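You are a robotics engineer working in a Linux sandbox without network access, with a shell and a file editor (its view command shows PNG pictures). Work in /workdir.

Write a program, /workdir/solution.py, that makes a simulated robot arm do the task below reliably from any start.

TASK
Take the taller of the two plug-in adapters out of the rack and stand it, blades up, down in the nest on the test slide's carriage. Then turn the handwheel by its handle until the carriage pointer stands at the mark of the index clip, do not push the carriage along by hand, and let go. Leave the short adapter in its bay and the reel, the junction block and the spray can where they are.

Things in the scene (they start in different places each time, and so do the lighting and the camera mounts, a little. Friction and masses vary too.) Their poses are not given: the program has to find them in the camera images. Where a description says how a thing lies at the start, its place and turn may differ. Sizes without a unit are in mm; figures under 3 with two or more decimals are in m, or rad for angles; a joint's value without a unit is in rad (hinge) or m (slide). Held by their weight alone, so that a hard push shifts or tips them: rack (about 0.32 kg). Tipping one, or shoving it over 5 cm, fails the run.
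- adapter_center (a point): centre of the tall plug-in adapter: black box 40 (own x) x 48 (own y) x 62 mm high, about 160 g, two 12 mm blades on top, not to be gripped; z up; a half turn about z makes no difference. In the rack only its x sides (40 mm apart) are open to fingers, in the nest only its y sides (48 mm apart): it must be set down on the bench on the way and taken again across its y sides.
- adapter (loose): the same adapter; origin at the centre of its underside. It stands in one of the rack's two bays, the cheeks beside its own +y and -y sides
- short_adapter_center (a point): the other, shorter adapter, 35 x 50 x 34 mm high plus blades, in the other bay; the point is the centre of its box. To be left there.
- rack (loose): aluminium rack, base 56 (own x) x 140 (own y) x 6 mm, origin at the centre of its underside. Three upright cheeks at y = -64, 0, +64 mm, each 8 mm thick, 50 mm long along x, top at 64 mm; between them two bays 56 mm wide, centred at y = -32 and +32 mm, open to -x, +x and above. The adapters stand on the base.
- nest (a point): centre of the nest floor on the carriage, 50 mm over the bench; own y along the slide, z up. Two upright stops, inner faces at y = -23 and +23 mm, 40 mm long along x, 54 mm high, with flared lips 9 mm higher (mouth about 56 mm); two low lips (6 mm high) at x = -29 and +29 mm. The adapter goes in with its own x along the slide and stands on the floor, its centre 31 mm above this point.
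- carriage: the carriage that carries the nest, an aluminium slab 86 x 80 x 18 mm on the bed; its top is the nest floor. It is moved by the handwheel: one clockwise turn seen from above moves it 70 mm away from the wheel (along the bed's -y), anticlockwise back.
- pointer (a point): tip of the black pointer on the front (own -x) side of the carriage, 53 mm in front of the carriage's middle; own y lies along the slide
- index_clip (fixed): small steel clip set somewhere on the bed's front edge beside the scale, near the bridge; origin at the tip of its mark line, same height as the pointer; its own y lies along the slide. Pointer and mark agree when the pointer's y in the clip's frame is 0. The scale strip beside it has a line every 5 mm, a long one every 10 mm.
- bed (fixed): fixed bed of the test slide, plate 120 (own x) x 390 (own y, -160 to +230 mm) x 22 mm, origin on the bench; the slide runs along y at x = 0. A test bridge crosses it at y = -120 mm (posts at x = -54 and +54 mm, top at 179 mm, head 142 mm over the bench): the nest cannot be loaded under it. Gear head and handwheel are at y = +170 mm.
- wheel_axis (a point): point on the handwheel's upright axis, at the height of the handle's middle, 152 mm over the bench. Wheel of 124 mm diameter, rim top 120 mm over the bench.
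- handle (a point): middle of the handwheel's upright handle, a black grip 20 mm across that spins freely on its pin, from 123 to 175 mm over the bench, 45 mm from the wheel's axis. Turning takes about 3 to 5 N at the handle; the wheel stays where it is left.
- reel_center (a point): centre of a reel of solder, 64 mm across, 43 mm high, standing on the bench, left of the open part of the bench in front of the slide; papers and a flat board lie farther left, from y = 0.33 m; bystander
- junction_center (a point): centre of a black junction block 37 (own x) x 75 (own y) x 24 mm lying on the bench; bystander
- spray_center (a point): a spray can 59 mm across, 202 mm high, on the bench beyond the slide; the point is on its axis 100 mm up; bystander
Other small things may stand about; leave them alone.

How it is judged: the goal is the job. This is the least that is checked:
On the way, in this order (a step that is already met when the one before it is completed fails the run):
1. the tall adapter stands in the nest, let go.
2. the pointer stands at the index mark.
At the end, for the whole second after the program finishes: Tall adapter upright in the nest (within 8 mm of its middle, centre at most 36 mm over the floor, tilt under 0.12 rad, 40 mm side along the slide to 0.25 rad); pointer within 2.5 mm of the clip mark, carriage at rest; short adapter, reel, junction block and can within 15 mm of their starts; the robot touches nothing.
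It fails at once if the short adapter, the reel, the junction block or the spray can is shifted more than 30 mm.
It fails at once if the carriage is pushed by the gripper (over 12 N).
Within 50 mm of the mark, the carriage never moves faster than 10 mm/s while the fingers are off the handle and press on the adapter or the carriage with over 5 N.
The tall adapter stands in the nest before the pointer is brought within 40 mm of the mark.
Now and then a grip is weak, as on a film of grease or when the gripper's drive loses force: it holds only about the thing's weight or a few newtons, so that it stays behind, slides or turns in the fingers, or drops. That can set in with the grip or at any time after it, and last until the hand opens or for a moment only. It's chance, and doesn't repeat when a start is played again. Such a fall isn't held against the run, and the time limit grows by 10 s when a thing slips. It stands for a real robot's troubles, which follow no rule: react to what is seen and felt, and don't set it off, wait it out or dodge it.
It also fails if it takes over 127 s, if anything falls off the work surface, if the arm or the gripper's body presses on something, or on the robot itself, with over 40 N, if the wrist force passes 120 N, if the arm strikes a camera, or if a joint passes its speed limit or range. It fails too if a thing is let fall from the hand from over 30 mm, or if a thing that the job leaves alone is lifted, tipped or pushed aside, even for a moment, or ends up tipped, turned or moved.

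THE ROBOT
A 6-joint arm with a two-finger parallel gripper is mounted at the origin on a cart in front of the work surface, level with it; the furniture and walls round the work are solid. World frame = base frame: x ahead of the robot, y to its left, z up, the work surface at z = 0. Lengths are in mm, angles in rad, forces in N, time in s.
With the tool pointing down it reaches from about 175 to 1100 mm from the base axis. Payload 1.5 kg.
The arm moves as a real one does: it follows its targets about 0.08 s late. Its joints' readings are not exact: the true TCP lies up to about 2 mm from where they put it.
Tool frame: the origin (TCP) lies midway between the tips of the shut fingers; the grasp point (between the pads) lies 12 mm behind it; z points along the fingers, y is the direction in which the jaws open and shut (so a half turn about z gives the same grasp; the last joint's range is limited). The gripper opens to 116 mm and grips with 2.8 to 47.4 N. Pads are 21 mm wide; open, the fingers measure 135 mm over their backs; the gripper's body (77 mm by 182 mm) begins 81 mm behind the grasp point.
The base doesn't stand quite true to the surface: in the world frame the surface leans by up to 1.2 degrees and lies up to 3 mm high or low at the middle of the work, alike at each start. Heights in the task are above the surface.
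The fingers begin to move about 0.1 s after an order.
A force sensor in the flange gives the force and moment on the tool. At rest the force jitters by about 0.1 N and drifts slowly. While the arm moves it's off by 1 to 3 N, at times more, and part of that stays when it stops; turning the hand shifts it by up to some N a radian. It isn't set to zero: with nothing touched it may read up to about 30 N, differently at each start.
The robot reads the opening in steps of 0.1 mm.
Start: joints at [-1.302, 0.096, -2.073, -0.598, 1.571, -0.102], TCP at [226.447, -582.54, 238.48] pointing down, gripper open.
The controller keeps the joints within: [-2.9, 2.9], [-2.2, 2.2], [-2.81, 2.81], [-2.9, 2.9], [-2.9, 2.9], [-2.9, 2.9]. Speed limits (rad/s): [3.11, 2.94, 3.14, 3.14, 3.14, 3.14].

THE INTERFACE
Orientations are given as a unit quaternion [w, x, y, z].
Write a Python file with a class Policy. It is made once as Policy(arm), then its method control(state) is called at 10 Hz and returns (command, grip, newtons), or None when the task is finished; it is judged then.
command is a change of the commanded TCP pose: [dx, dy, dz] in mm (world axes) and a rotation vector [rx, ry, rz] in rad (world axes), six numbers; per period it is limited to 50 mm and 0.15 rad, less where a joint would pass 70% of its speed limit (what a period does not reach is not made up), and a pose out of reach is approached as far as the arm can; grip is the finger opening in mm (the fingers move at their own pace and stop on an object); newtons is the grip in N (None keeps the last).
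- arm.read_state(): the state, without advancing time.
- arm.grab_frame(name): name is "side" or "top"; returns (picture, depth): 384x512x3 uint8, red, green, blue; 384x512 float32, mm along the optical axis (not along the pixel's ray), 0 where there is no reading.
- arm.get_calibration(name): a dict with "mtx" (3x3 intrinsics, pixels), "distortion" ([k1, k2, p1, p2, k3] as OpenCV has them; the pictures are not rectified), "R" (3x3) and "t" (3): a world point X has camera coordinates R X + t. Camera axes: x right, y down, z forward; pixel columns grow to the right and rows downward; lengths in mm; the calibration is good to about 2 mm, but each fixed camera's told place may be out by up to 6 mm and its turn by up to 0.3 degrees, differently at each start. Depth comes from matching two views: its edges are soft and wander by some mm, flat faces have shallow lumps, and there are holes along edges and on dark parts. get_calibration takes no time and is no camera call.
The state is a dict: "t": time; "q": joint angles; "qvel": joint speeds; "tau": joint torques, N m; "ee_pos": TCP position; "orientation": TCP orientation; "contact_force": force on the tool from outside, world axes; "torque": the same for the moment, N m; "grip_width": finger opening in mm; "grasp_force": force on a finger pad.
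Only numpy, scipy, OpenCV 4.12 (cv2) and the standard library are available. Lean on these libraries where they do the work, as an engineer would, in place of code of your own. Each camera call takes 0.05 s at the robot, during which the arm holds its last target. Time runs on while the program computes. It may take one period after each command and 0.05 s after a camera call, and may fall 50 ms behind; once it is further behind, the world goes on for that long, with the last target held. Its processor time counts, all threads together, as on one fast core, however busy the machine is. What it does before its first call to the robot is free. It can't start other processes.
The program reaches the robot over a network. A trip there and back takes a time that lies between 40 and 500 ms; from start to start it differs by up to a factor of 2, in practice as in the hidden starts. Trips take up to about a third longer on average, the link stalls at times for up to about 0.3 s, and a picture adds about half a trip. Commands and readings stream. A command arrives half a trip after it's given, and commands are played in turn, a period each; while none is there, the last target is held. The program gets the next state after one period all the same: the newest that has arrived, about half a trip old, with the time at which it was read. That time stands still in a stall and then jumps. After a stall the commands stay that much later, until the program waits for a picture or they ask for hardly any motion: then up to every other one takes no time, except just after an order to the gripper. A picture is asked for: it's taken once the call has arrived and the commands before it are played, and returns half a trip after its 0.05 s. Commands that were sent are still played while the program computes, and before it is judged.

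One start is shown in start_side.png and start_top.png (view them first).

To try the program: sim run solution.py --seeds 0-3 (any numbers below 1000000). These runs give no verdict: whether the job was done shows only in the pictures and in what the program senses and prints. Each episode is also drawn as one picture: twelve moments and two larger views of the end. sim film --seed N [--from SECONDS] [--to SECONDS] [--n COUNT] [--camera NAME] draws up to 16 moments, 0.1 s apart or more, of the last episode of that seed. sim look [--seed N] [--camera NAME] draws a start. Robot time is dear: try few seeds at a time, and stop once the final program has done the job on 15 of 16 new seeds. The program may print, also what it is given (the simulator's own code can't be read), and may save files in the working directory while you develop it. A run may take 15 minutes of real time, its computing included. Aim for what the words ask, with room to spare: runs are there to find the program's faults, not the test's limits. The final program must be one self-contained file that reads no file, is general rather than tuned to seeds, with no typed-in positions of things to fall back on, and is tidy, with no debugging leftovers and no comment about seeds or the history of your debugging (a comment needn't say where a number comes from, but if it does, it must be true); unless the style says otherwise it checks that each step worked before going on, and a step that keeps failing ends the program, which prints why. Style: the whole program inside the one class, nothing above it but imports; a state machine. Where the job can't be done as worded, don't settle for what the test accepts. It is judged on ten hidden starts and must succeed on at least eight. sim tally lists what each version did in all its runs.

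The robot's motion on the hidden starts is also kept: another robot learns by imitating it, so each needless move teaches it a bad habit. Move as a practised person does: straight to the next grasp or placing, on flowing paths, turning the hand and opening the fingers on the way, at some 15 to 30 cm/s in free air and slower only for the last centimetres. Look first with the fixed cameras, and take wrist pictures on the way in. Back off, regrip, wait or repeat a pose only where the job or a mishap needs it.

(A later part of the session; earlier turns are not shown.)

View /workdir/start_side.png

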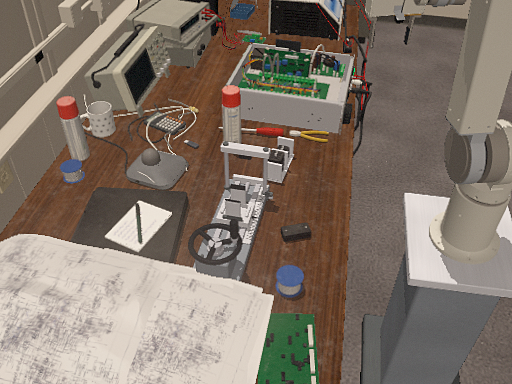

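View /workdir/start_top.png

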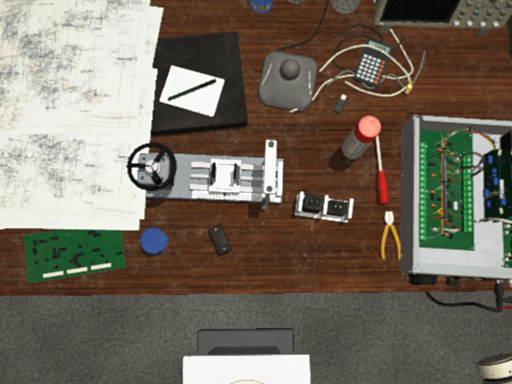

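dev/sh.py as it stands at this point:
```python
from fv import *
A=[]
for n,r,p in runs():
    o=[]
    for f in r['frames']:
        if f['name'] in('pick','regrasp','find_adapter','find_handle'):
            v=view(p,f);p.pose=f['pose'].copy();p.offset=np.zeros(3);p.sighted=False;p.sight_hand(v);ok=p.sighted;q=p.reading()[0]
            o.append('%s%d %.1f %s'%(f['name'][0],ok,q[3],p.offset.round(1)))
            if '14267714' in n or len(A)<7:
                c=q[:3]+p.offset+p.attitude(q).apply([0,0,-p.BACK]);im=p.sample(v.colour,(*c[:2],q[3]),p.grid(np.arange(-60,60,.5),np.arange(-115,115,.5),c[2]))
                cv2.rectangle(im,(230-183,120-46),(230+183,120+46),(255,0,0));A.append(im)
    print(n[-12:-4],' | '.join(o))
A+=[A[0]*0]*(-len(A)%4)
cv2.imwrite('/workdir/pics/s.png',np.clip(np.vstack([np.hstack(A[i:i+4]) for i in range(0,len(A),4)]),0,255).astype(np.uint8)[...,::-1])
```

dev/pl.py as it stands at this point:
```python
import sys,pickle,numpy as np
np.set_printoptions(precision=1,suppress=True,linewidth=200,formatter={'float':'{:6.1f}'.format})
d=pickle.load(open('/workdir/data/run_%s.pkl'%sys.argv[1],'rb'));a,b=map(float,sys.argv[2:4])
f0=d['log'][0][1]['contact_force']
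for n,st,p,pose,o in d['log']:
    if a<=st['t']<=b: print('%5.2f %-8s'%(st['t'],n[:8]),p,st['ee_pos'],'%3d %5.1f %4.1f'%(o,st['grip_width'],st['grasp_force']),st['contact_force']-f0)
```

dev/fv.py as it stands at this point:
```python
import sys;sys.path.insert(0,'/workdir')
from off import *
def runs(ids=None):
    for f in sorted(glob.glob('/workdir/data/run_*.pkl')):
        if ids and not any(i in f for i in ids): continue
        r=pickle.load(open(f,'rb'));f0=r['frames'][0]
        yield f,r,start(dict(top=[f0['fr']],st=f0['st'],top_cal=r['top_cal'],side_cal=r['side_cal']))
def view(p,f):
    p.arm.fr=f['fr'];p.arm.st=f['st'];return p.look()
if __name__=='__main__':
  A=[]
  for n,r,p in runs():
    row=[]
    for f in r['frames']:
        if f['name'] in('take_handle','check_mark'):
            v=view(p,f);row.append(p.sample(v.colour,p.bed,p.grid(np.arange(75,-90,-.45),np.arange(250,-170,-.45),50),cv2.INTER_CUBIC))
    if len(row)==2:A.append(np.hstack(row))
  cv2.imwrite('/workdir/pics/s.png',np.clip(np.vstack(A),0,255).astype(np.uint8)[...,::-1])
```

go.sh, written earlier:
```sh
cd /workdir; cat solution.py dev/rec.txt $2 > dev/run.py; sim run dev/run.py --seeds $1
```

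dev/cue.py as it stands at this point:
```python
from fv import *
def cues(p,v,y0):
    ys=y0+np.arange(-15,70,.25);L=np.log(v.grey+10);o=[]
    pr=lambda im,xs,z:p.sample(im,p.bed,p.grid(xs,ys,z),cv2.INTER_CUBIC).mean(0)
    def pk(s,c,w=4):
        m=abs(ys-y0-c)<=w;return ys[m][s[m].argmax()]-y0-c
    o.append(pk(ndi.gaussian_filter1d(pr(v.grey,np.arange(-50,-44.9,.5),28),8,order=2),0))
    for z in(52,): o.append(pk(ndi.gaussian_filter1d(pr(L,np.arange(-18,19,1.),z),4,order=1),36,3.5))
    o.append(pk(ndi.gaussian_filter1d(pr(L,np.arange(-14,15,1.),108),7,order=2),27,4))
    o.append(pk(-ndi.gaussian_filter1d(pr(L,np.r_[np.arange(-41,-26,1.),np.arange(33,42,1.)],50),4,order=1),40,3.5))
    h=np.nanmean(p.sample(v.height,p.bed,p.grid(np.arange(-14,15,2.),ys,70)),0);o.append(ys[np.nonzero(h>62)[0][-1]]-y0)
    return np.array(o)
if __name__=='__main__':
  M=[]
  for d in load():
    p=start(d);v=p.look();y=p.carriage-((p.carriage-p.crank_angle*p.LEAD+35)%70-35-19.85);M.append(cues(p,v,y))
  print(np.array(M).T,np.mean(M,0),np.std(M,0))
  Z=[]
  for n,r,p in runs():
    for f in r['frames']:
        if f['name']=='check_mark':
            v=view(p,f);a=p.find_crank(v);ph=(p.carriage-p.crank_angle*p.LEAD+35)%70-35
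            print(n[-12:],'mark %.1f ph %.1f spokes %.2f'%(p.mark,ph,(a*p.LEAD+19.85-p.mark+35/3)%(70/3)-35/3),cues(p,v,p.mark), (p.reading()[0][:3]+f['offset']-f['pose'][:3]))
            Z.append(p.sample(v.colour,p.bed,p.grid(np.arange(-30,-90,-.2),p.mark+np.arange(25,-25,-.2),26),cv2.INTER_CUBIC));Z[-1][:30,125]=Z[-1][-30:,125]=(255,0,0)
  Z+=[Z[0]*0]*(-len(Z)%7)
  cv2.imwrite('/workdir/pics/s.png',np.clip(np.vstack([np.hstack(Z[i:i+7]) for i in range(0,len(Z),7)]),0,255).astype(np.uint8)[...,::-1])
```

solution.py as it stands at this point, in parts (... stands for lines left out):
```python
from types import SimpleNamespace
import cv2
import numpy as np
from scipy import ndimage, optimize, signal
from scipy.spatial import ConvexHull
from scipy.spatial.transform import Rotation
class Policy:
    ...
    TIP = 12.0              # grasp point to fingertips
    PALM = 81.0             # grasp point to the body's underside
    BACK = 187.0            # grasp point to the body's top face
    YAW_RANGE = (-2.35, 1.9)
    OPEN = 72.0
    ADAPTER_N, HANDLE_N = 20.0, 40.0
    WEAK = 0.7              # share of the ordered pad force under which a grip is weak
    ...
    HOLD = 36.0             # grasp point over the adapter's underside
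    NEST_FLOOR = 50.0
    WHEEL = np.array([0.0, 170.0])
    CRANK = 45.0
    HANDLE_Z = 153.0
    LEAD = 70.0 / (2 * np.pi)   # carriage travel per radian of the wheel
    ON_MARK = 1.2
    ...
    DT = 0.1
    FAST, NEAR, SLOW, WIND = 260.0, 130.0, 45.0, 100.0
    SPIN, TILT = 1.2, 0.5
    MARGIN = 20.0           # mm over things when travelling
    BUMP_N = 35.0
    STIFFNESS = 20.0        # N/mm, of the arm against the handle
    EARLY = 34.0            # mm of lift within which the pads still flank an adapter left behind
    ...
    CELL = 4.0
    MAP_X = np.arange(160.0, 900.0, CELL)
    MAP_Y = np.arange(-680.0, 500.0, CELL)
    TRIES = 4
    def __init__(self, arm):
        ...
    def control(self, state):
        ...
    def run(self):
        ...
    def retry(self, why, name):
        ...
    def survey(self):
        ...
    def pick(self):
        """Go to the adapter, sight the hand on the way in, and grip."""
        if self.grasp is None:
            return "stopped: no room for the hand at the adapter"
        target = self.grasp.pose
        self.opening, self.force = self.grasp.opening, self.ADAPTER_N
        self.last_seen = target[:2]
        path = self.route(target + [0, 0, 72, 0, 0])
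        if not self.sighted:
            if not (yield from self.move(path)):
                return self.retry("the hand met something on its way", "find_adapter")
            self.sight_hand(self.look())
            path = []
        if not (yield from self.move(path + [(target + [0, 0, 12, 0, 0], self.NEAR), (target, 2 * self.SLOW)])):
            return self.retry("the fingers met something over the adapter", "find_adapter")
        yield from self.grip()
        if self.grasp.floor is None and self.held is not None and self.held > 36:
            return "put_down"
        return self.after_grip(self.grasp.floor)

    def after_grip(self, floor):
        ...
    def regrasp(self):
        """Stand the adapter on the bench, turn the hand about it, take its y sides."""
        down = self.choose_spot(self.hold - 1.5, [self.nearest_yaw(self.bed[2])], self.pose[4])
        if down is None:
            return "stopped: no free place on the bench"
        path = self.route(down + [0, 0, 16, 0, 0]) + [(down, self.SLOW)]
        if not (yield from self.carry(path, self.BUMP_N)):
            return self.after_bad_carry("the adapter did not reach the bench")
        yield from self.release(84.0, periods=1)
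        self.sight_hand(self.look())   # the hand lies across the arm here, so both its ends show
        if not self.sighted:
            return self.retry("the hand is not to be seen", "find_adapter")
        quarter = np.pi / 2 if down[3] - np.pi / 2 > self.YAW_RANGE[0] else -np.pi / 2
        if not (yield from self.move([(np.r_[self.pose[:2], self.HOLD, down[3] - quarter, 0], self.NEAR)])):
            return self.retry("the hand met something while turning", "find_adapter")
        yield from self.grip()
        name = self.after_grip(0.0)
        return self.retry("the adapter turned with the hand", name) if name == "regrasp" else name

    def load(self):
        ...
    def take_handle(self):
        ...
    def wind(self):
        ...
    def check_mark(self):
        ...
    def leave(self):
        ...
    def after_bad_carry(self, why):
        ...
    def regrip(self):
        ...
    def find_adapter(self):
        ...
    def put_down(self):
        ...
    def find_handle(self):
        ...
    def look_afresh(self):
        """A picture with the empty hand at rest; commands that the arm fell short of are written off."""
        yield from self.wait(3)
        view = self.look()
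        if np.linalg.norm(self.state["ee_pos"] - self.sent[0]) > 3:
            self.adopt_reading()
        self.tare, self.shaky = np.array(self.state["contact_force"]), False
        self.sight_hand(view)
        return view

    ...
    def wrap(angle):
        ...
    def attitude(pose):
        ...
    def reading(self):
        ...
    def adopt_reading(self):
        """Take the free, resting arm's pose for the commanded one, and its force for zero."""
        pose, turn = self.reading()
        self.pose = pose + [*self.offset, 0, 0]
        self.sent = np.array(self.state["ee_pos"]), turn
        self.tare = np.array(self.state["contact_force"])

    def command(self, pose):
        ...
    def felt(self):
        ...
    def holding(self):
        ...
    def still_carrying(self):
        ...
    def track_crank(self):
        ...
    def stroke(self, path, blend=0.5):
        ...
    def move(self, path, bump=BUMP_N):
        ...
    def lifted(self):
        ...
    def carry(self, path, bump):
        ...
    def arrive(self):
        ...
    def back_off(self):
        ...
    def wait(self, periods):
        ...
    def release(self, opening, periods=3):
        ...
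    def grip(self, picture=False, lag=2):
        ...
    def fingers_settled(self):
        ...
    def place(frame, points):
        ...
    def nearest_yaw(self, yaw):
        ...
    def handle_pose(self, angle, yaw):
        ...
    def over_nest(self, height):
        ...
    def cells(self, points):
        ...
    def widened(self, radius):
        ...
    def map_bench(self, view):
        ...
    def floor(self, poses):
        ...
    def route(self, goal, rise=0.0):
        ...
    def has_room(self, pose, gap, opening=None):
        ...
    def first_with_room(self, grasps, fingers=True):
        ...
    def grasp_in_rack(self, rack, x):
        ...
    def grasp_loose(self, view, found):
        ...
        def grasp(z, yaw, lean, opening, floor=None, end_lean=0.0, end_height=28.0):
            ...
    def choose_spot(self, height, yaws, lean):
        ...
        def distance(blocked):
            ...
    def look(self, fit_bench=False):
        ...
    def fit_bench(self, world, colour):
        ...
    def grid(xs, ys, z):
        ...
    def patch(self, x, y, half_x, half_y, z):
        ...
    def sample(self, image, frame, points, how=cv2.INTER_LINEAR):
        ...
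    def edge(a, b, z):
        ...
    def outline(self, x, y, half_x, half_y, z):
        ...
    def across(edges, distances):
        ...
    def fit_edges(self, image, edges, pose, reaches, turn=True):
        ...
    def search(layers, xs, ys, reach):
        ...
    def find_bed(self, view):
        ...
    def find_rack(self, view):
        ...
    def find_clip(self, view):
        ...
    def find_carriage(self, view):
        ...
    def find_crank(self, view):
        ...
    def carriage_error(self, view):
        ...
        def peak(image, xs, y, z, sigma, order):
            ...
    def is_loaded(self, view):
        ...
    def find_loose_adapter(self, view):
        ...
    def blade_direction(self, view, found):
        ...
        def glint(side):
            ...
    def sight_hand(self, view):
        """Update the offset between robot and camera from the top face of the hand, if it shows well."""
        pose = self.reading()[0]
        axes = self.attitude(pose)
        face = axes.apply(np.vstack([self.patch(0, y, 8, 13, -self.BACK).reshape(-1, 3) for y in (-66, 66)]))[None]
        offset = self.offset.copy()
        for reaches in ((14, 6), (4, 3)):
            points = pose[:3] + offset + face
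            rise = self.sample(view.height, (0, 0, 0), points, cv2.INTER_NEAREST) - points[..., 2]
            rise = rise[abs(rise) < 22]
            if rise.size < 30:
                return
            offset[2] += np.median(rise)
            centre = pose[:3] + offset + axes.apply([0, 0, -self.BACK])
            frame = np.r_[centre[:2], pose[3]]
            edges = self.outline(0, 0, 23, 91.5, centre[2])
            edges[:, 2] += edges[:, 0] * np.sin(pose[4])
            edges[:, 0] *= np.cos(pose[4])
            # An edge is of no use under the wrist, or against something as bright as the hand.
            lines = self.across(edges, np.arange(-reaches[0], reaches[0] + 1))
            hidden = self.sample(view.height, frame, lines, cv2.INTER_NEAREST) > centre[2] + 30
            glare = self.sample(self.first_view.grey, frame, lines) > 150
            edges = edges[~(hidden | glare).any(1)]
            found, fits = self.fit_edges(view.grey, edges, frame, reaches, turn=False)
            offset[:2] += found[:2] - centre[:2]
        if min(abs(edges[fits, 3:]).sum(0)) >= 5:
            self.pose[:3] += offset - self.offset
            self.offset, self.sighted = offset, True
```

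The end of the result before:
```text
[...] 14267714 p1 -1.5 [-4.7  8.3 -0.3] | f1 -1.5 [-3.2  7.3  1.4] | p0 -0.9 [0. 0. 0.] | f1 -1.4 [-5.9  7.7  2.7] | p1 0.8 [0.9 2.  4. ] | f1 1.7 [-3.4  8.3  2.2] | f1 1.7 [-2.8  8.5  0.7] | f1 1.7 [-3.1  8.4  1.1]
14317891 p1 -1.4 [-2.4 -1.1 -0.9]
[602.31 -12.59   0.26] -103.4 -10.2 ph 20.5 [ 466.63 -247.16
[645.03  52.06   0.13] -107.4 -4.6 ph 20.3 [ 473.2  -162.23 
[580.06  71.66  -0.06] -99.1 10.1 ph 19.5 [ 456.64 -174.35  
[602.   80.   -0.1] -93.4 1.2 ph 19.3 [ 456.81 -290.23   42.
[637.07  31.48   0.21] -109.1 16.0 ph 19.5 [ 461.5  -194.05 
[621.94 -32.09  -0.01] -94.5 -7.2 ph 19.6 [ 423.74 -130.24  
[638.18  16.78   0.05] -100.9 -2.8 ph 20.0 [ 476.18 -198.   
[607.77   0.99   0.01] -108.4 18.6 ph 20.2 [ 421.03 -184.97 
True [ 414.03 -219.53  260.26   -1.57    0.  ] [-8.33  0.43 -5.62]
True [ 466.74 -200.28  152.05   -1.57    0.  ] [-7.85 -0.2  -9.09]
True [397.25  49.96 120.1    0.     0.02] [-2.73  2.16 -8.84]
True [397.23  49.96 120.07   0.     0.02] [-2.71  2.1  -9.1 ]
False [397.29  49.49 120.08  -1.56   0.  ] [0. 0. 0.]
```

```bash
cd /workdir; python3 - <<'E'
s=open('solution.py').read()
def rep(a,b):
    global s
    assert s.count(a)==1,(s.count(a),a)
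    s=s.replace(a,b)
rep('''        pose = self.reading()[0]
        axes = self.attitude(pose)
''','''        pose, turn = self.reading()
        axes = self.bench_turn.inv() * turn
''')
rep('''        if np.linalg.norm(self.state["ee_pos"] - self.sent[0]) > 3:
            self.adopt_reading()
''','''        twist = (self.reading()[1] * self.sent[1].inv()).magnitude()
        if np.linalg.norm(self.state["ee_pos"] - self.sent[0]) > 3 or twist > 0.015:
            self.adopt_reading()
''')
rep('''        self.sight_hand(view)
        return view''','''        if not self.sighted:
            self.sight_hand(view)
        return view''')
open('solution.py','w').write(s)
E
(cd dev; python3 sh.py); bash dev/go.sh 30-37 | grep -v drawn
```

```text
13712046 p1 -1.8 [ 3.5 -0.2  5.6] | r1 -1.7 [ 4.4 -0.5  2.4]
13825916 p1 -1.5 [4.9 0.7 7. ] | r1 -1.6 [5.3 0.6 5.4]
13825933 p1 -1.9 [-4.3 -0.1 -7.6] | r0 -1.6 [0. 0. 0.]
13825934 p1 -1.7 [ 0.6 -4.1  0.9] | r1 -1.4 [ 1.3  0.6 -0.6] | f0 -1.4 [0. 0. 0.]
13825936 p1 -1.7 [-2.6  5.6 -2.5] | r1 -1.3 [-2.5  6.2 -2.9]
14181144 p1 -1.1 [-2.6 -2.8 -0.1] | r1 -1.4 [-0.2 -2.7 -0.5]
14181160 p1 -1.8 [4.7 3.9 6.3] | r1 -1.6 [4.7 4.9 7. ]
14227475 p1 -1.6 [ 0.8 -3.4  7.3] | f1 -1.4 [ 0.3 -1.3  6.1] | p1 -1.6 [ 0.5 -2.7  3.1] | r1 -1.4 [ 1.1 -2.7  6.2] | f1 -1.4 [-0.4 -2.6  4.9] | p1 -1.4 [ 1.1 -3.5  6.7] | f0 -1.4 [0. 0. 0.]
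14267714 p1 -1.5 [-4.7  8.3 -0.3] | f1 -1.5 [-3.   7.3  1.3] | p0 -0.9 [0. 0. 0.] | f1 -1.4 [-3.1  8.1  2.8] | p1 0.8 [-1.2  4.   4.9] | f1 1.7 [-6.6  8.   3.4] | f1 1.7 [-5.9  8.1  1.9] | f1 1.7 [-6.2  8.1  2.2]
14317891 p1 -1.4 [-2.6 -1.1 -0.8]
seed 30: ran (28.84 s, 0.25 s of it while the program computed)
  peaks (forces smoothed over 0.04 s; joint_speed as a share of its limit): {'wrist_N': 47.45, 'joint_speed': 0.38}
  printed:
    0.0>survey 0.2>pick id 14499810 [off True [-2.8 -4.8 -8.6] ] 5.1>regrasp [off True [ -1.4  -3.8 -11.8] ] 11.4>load 11.5 s: the grip weakened at the lift
    11.5>regrip 13.2>load 16.3>take_handle 18.9>wind 23.2>check_mark 23.9 s: the pointer is off the mark
    23.9>wind 24.3>check_mark 25.1 s: the pointer is off the mark
    25.1>wind 25.4>check_mark 26.1>leave 27.3 s: done, pointer -0.2 mm from the mark
seed 31: ran (27.9 s, 0.24 s of it while the program computed)
  peaks (forces smoothed over 0.04 s; joint_speed as a share of its limit): {'wrist_N': 48.04, 'joint_speed': 0.37}
  printed:
    0.0>survey 0.3>pick id 14499809 [off True [6.6 1.5 2. ] ] 5.3>regrasp [off True [7.3 1.5 2.6] ] 11.6>load 14.7>take_handle 17.4>wind 22.2>check_mark 22.9 s: the pointer is off the mark
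    22.9>wind 23.4>check_mark 24.1 s: the pointer is off the mark
    24.1>wind 24.5>check_mark 25.2>leave 26.4 s: done, pointer +0.0 mm from the mark
seed 32: ran (26.25 s, 0.24 s of it while the program computed)
  peaks (forces smoothed over 0.04 s; joint_speed as a share of its limit): {'wrist_N': 57.84, 'joint_speed': 0.38}
  printed:
    0.0>survey 0.4>pick id 14499838 [off True [-0.2 10.7  5.6] ] 5.8>regrasp [off True [2.7 9.6 7.5] ] 12.2>load 15.9>take_handle 18.7>wind 22.5>check_mark 23.4>leave 24.6 s: done, pointer +0.2 mm from the mark
seed 33: ran (28.5 s, 0.24 s of it while the program computed)
  peaks (forces smoothed over 0.04 s; joint_speed as a share of its limit): {'wrist_N': 37.22, 'joint_speed': 0.38}
  printed:
    0.0>survey 0.4>pick id 14499820 [off True [-0.2  0.4 -0.4] ] 5.8>regrasp [off True [ 2.4  0.8 -1.8] ] 12.9>load 16.2>take_handle 19.1>wind 24.6>check_mark 25.5>leave 26.7 s: done, pointer -0.2 mm from the mark
seed 34: ran (26.4 s, 0.25 s of it while the program computed)
  peaks (forces smoothed over 0.04 s; joint_speed as a share of its limit): {'wrist_N': 35.44, 'joint_speed': 0.38}
  printed:
    0.0>survey 0.3>pick id 14526649 [off True [-1.9 -6.5 -2.9] ] 5.7>regrasp [off True [-1.3 -5.6 -4.1] ] 12.3>load 15.2>take_handle 18.1>wind 22.6>check_mark 23.5>leave 24.7 s: done, pointer -0.5 mm from the mark
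seed 35: ran (28.65 s, 0.26 s of it while the program computed)
  peaks (forces smoothed over 0.04 s; joint_speed as a share of its limit): {'wrist_N': 44.15, 'joint_speed': 0.38}
  printed:
    0.0>survey 0.4>pick id 14527997 [off True [-4.2  0.9  6. ] ] 5.7>regrasp [off True [-0.5  0.2  9.9] ] 12.3>load 15.6>take_handle 18.5>wind 23.5>check_mark 24.4 s: the pointer is off the mark
    24.4>wind 25.0>check_mark 25.8>leave 27.0 s: done, pointer -0.2 mm from the mark
seed 36: stopped at 9.63 s: the arm or the gripper's body pressed on something with over 40 N (gripper body/arm wrist3 on bed_c9) (9.63 s, 0.23 s of it while the program computed)
  peaks (forces smoothed over 0.04 s; joint_speed as a share of its limit): {'wrist_N': 42.35, 'joint_speed': 0.22}
  printed:
    0.0>survey 0.3>pick id 14528552 [off True [-2.6 -3.9 -1.6] ] 5.2>regrasp [off True [-1.8 -2.7 -0. ] ] 
seed 37: ran (27.62 s, 0.25 s of it while the program computed)
  peaks (forces smoothed over 0.04 s; joint_speed as a share of its limit): {'wrist_N': 50.73, 'joint_speed': 0.33}
  printed:
    0.0>survey 0.4>pick id 14530661 [off True [ 8.1 -0.9 -3. ] ] 6.0>regrasp [off True [ 8.1 -0.9 -3. ] ] 13.0>load 16.2>take_handle 19.1>wind 23.9>check_mark 24.7>leave 25.9 s: done, pointer +0.2 mm from the mark
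8 run
```

```bash
cd /workdir; sim film --seed 36 --from 7.5 --to 9.6 --n 4 --camera top; python3 dev/pl.py 14528552 7 10 | tail -5; python3 dev/pl.py 14499809 21.5 26; cd dev; sed -i "s/reading()\[0\]\[:3\]+f/reading()[0][:3]+f/" cue.py; python3 cue.py 2>/dev/null | tail -n +7
```

View /workdir/pics/s.png

```text
picture: /workdir/pics/part_1_36.png
21.62 wind     [ 608.1  133.1  143.6] [ 571.0  160.3  144.2]  17  19.4 40.0 [  -3.4    3.0    4.4]
21.71 wind     [ 610.5  127.3  143.5] [ 579.5  158.7  144.1]  17  19.4 40.0 [  -3.8    4.5    3.5]
21.81 wind     [ 611.5  122.9  143.5] [ 588.3  154.9  144.0]  17  19.4 40.0 [   0.9   10.5   -1.7]
21.86 wind     [ 612.2  118.5  143.5] [ 592.3  152.4  143.9]  17  19.4 40.0 [   3.3   11.7   -4.4]
21.96 wind     [ 612.4  115.8  143.5] [ 599.4  146.2  143.9]  17  19.3 40.0 [  10.0   14.3  -11.6]
22.10 wind     [ 612.4  115.3  143.5] [ 606.4  136.2  143.9]  17  19.3 40.0 [  21.1   15.8  -20.5]
22.19 check_ma [ 612.4  115.3  143.5] [ 608.6  130.9  144.0]  17  19.3 40.0 [  26.7   14.8  -24.9]
22.30 check_ma [ 612.4  115.3  143.5] [ 610.0  125.7  144.0]  17  19.3 40.1 [  31.7   11.4  -28.4]
22.39 check_ma [ 612.4  115.3  143.5] [ 610.8  121.3  144.1]  17  19.3 40.1 [  31.7    7.8  -27.7]
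22.51 wind     [ 612.4  115.9  143.5] [ 611.3  118.1  144.0]  17  19.3 40.0 [  25.4    4.7  -24.6]
23.03 wind     [ 612.1  118.8  143.5] [ 611.3  117.7  144.0]  17  19.3 40.0 [  24.3    4.3  -23.7]
23.16 wind     [ 611.9  121.1  143.5] [ 611.3  117.7  144.0]  17  19.3 40.0 [  24.3    4.3  -23.7]
23.23 wind     [ 611.9  121.3  143.5] [ 611.3  117.7  144.0]  17  19.3 40.0 [  24.3    4.4  -23.9]
23.36 check_ma [ 611.9  121.3  143.5] [ 611.3  117.7  144.0]  17  19.3 40.0 [  24.3    4.2  -24.0]
23.45 check_ma [ 611.9  121.3  143.5] [ 611.3  117.8  144.0]  17  19.3 40.0 [  25.0    3.2  -24.1]
23.56 check_ma [ 611.9  121.3  143.5] [ 611.3  117.9  144.0]  17  19.3 40.0 [  27.4   -0.8  -25.4]
23.62 wind     [ 611.8  121.9  143.5] [ 611.3  117.9  144.0]  17  19.3 40.0 [  27.6   -0.8  -25.4]
24.17 wind     [ 611.3  124.5  143.5] [ 611.3  117.9  144.0]  17  19.3 40.0 [  27.7   -0.7  -25.3]
24.27 wind     [ 610.9  126.2  143.5] [ 611.3  117.9  144.0]  17  19.3 40.0 [  27.7   -0.8  -25.3]
24.35 wind     [ 610.9  126.3  143.5] [ 611.3  117.9  144.0]  17  19.3 40.0 [  27.5   -0.9  -25.3]
24.46 check_ma [ 610.9  126.3  143.5] [ 611.3  117.9  144.0]  17  19.3 40.0 [  27.8   -1.2  -25.4]
24.55 check_ma [ 610.9  126.3  143.5] [ 611.1  119.0  144.0]  17  19.3 40.1 [  32.4   -2.3  -27.7]
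24.68 check_ma [ 610.9  126.3  143.5] [ 610.7  121.6  144.1]  17  19.3 40.1 [  35.1    0.3  -31.7]
24.77 leave    [ 610.9  126.3  143.5] [ 610.6  122.2  144.1]  60  19.3 40.1 [  35.7    1.2  -32.4]
25.23 leave    [ 610.9  126.3  143.5] [ 610.6  122.3  144.1]  60  19.3 40.1 [  35.8    0.9  -32.6]
25.29 leave    [ 610.9  126.3  143.5] [ 610.6  122.3  144.1]  60  19.3 40.1 [  35.7    1.0  -32.4]
25.45 leave    [ 610.9  126.3  144.3] [ 610.6  122.3  144.1]  60  19.3 40.1 [  35.9    0.9  -32.6]
25.53 leave    [ 610.9  126.3  148.3] [ 610.3  122.4  144.0]  60  21.0  9.0 [  17.5    0.8  -18.7]
25.62 leave    [ 611.0  126.3  157.3] [ 609.2  122.6  143.4]  60  29.4  0.0 [   0.0   -0.7   -0.4]
25.73 leave    [ 611.2  126.2  169.5] [ 608.9  123.4  143.3]  60  44.3  0.0 [   0.5   -0.5    0.1]
25.85 leave    [ 611.4  126.2  182.4] [ 608.3  124.4  143.1]  60  57.5  0.0 [   0.8   -0.8   -0.4]
25.94 leave    [ 611.5  126.2  193.7] [ 608.5  124.9  144.0]  60  59.7  0.0 [   0.5   -0.9   -0.9]
13825916.pkl mark -99.1 ph 19.5 spokes 0.17 [ 0.    0.75 -0.75 -0.75 36.5 ] [ 0.46 -0.76  0.5 ]
13825933.pkl mark -109.5 ph 19.8 spokes 0.63 [ 0.25  1.5   0.75 -0.75 37.75] [-3.47  3.19  1.28]
13825936.pkl mark -103.4 ph 20.5 spokes -0.25 [ 0.5   1.25 -4.    0.5  34.5 ] [-2.72 -0.62  0.67]
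14181144.pkl mark -91.4 ph 19.4 spokes 0.59 [-0.25  1.25 -1.5  -0.5  31.75] [-0.65 -0.93  1.15]
14181160.pkl mark -91.4 ph 20.6 spokes -0.39 [ 0.25  0.25 -1.75 -0.75 33.25] [-1.05 -1.29  1.31]
14227475.pkl mark -101.5 ph 17.5 spokes 2.93 [ 1.25  1.5  -1.    1.75 34.25] [-2.15 -2.08  1.16]
14227475.pkl mark -101.5 ph 17.5 spokes 1.96 [-0.25  0.25 -2.25  0.75 33.25] [-2.3  -2.1   1.11]
14499809.pkl mark -119.2 ph 21.6 spokes -1.48 [ 3.75 -0.25 -4.   -2.   36.  ] [-1.09  2.4   0.5 ]
14499809.pkl mark -119.2 ph 21.6 spokes -1.48 [ 3.75  0.   -4.   -1.75 34.25] [-0.68 -3.45  0.5 ]
14499809.pkl mark -119.2 ph 21.6 spokes -0.32 [ 3.5  1.  -3.5 -0.5 33. ] [-0.32 -3.97  0.61]
14499810.pkl mark -95.6 ph 20.8 spokes -0.41 [-1.5   0.5  -3.5  -1.25 37.  ] [-0.06 -1.11  0.81]
14499810.pkl mark -95.6 ph 20.8 spokes -0.41 [-1.5   0.5  -3.25 -1.25 35.  ] [3.41 3.6  0.89]
14499810.pkl mark -95.6 ph 20.8 spokes 0.95 [-0.25  2.   -1.75  0.25 35.  ] [3.07 4.24 0.89]
14499820.pkl mark -108.6 ph 21.6 spokes -0.83 [ 0.   -0.5  -0.75 -0.75 30.5 ] [-1.67  1.17  0.46]
14499838.pkl mark -90.5 ph 20.1 spokes 0.68 [ 0.75 -0.25 -0.25 -0.5  31.5 ] [-0.56 -5.2   1.01]
14526649.pkl mark -96.9 ph 19.9 spokes -0.14 [-1.75  0.5  -1.   -0.25 42.75] [ 0.2  -0.28  1.  ]
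14527997.pkl mark -121.1 ph 18.3 spokes 2.92 [ 4.    3.25  1.25  2.75 38.  ] [-1.11  3.83  1.02]
14527997.pkl mark -121.1 ph 18.3 spokes -0.78 [ 4.    0.   -2.25 -0.75 34.25] [0.11 3.73 1.19]
14530661.pkl mark -95.6 ph 19.7 spokes 1.34 [ 0.25  1.5  -1.5   1.   36.75] [-2.31 -3.22  1.19]
```

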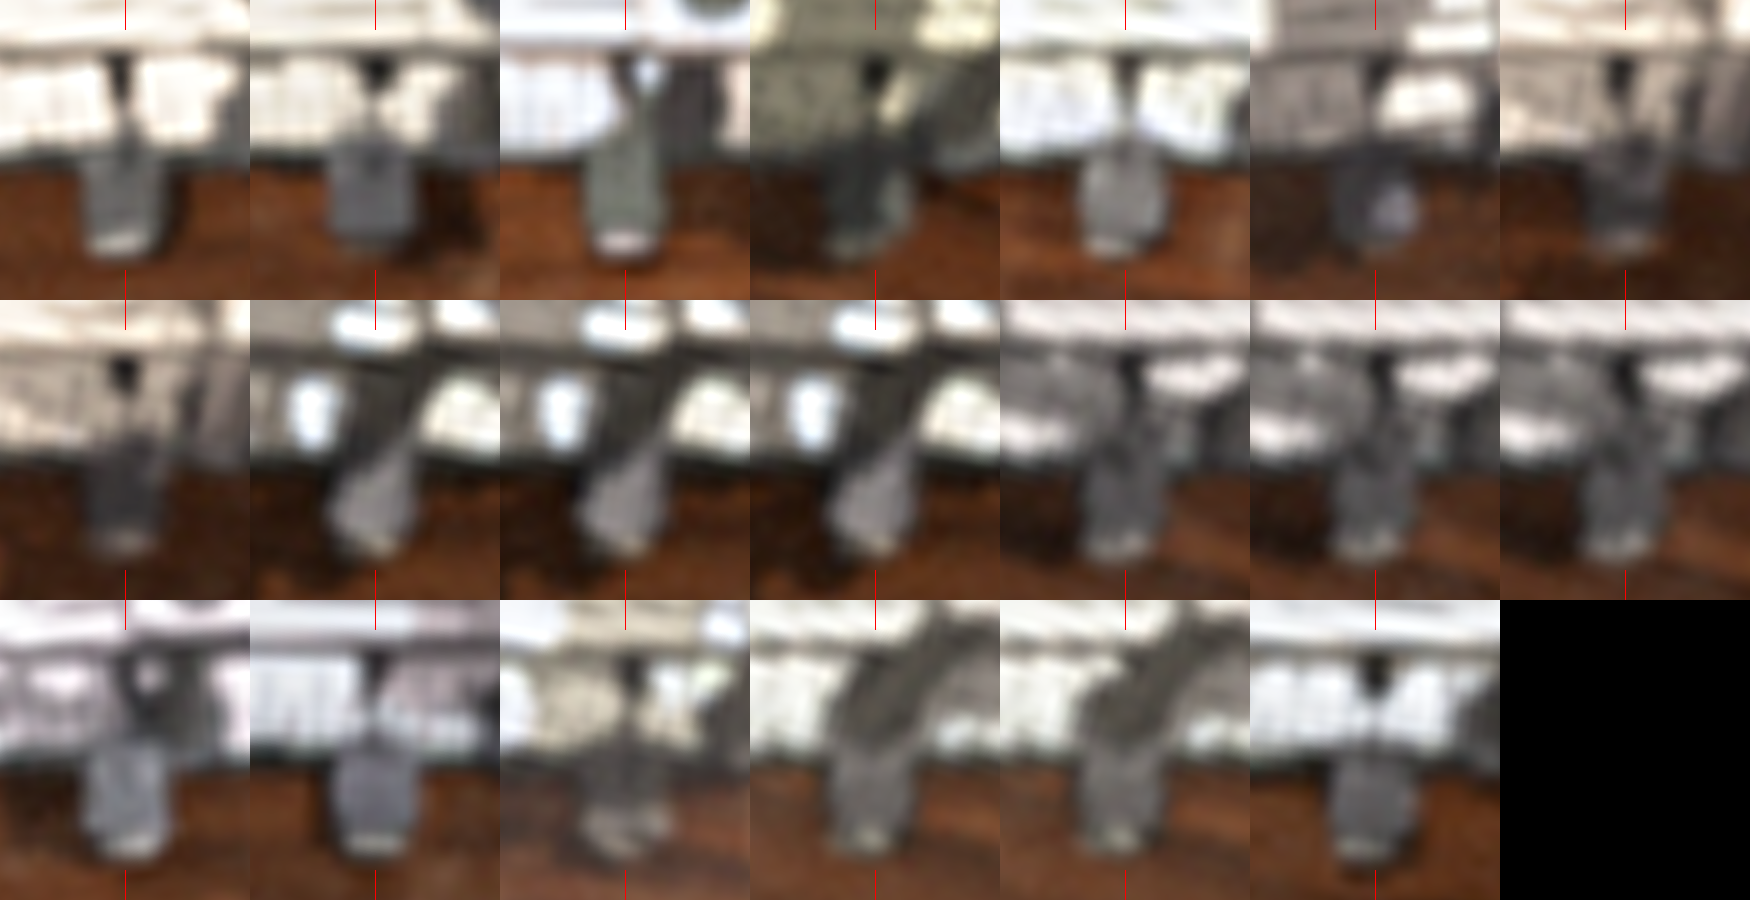

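View /workdir/pics/part_1_36.png

```bash
cd /workdir/dev; cat > c2.py <<'E'
from fv import *
def allp():
    for d in load(): yield 'cap',start(d)
    for n,r,p in runs():
        if n[-12:-4]>'14': yield n[-12:-4],p
if __name__=='__main__':
  M=[];A=[]
  for n,p in allp():
    v=p.first_view;y0=p.carriage-((p.carriage-p.crank_angle*p.LEAD+35)%70-35-19.85)
    ys=y0+np.arange(-70,70,.25);L=np.log(v.grey+10)
    pr=lambda im,xs,z:p.sample(im,p.bed,p.grid(xs,ys,z),cv2.INTER_CUBIC).mean(0)
    def pk(s,c,w=4):
        m=abs(ys-y0-c)<=w;return ys[m][s[m].argmax()]-y0-c
    g=ndi.gaussian_filter1d;X=np.r_[np.arange(-41,-26,1.),np.arange(33,42,1.)]
    st=g(pr(L,np.arange(-15,16,2),97),6);l2=g(pr(L,np.arange(-14,15,1.),106),7,order=2);sl=g(pr(L,X,50),4,order=1)
    o=[pk(g(pr(v.grey,np.arange(-50,-44.9,.5),28),8,order=2),0),pk(-np.roll(st,108)-np.roll(st,-108),0),pk(np.roll(l2,106)+np.roll(l2,-106),0),pk(-sl,40),pk(sl,-40),pk(np.roll(sl,161)-np.roll(sl,-161),0)]
    M.append(o)
    if abs(p.carriage-y0)>1.1 or max(map(abs,o))>2: print(n,np.array(o));A.append(np.vstack([p.sample(v.colour,p.bed,p.grid(np.arange(70,-70,-.5),np.arange(240,-150,-.5),114))]))
    if n=='14528552':
        print(p.bed,p.carriage);p.pose=p.grasp.pose;s=p.choose_spot(34,[0],0);print(s,p.place((0,0,-p.bed[2]),s[:2]-p.bed[:2]))
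  M=np.array(M);print(M.mean(0),M.std(0),np.corrcoef(M.T),np.median(M[:,[0,2,5]],1).std(),M[:,[0,2,5]].mean(1).std())
  A+=[A[0]*0]*(-len(A)%2)
  cv2.imwrite('/workdir/pics/s.png',np.clip(np.vstack([np.hstack(A[i:i+2]) for i in range(0,len(A),2)]),0,255).astype(np.uint8)[...,::-1])
E
python3 c2.py
```

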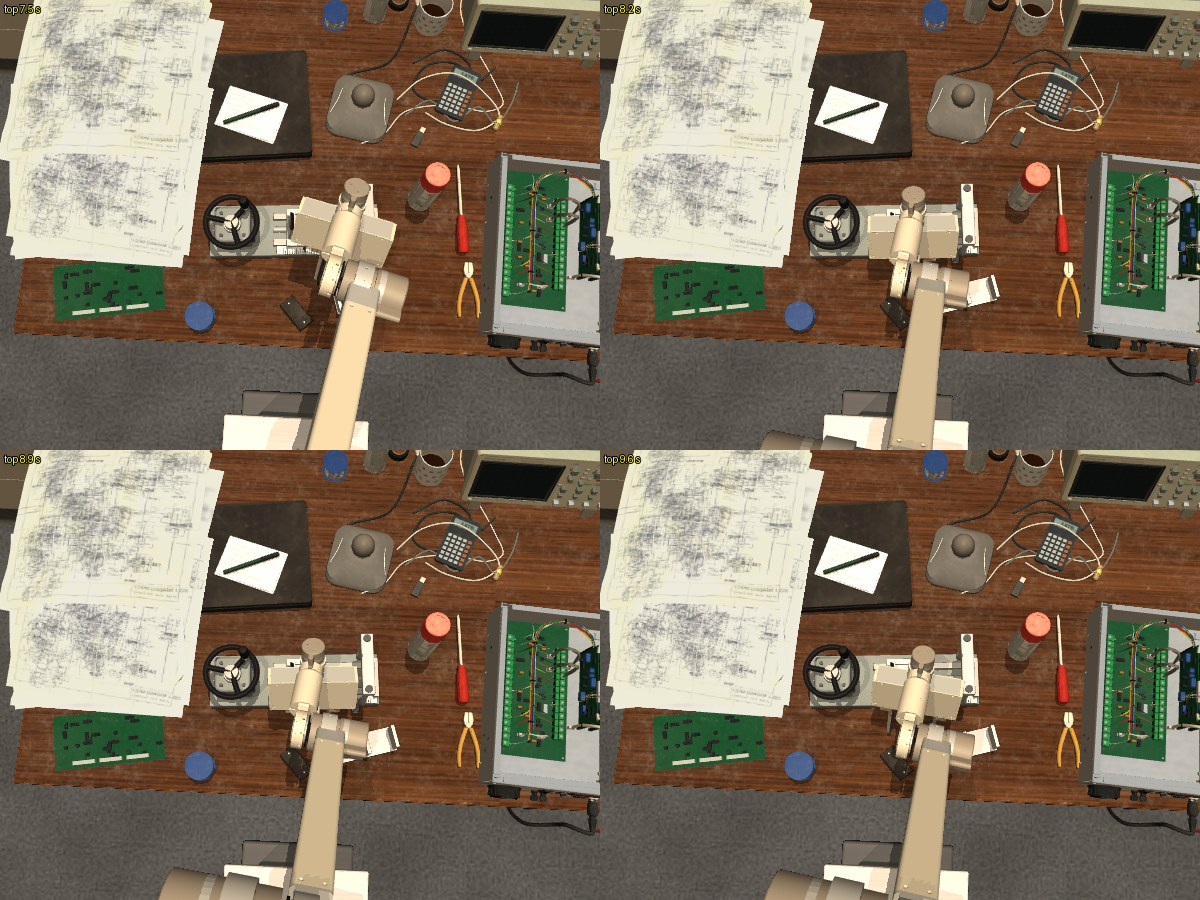

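```text
cap [-0.5  -0.5   0.    0.   -4.   -0.25]
14227475 [-2.25 -2.5  -2.5  -1.75 -1.5  -1.25]
14499809 [2.25 0.75 1.   0.5  1.75 0.5 ]
14499820 [1.75 1.75 1.   1.   0.   0.5 ]
14527997 [-1.5  -2.   -1.   -0.75  0.75 -0.25]
[565.61 -11.22   0.06] 11.25
[452. -28.  34.   0.   0.] [-114.42   -9.85]
[ 0.03 -0.12 -0.07 -0.45  0.39 -0.19] [0.9  0.77 0.7  0.7  1.08 0.71] [[1.   0.78 0.65 0.54 0.39 0.38]
 [0.78 1.   0.85 0.42 0.28 0.23]
 [0.65 0.85 1.   0.52 0.27 0.3 ]
 [0.54 0.42 0.52 1.   0.07 0.8 ]
 [0.39 0.28 0.27 0.07 1.   0.27]
 [0.38 0.23 0.3  0.8  0.27 1.  ]] 0.6708717243433471 0.6131841456278382
```

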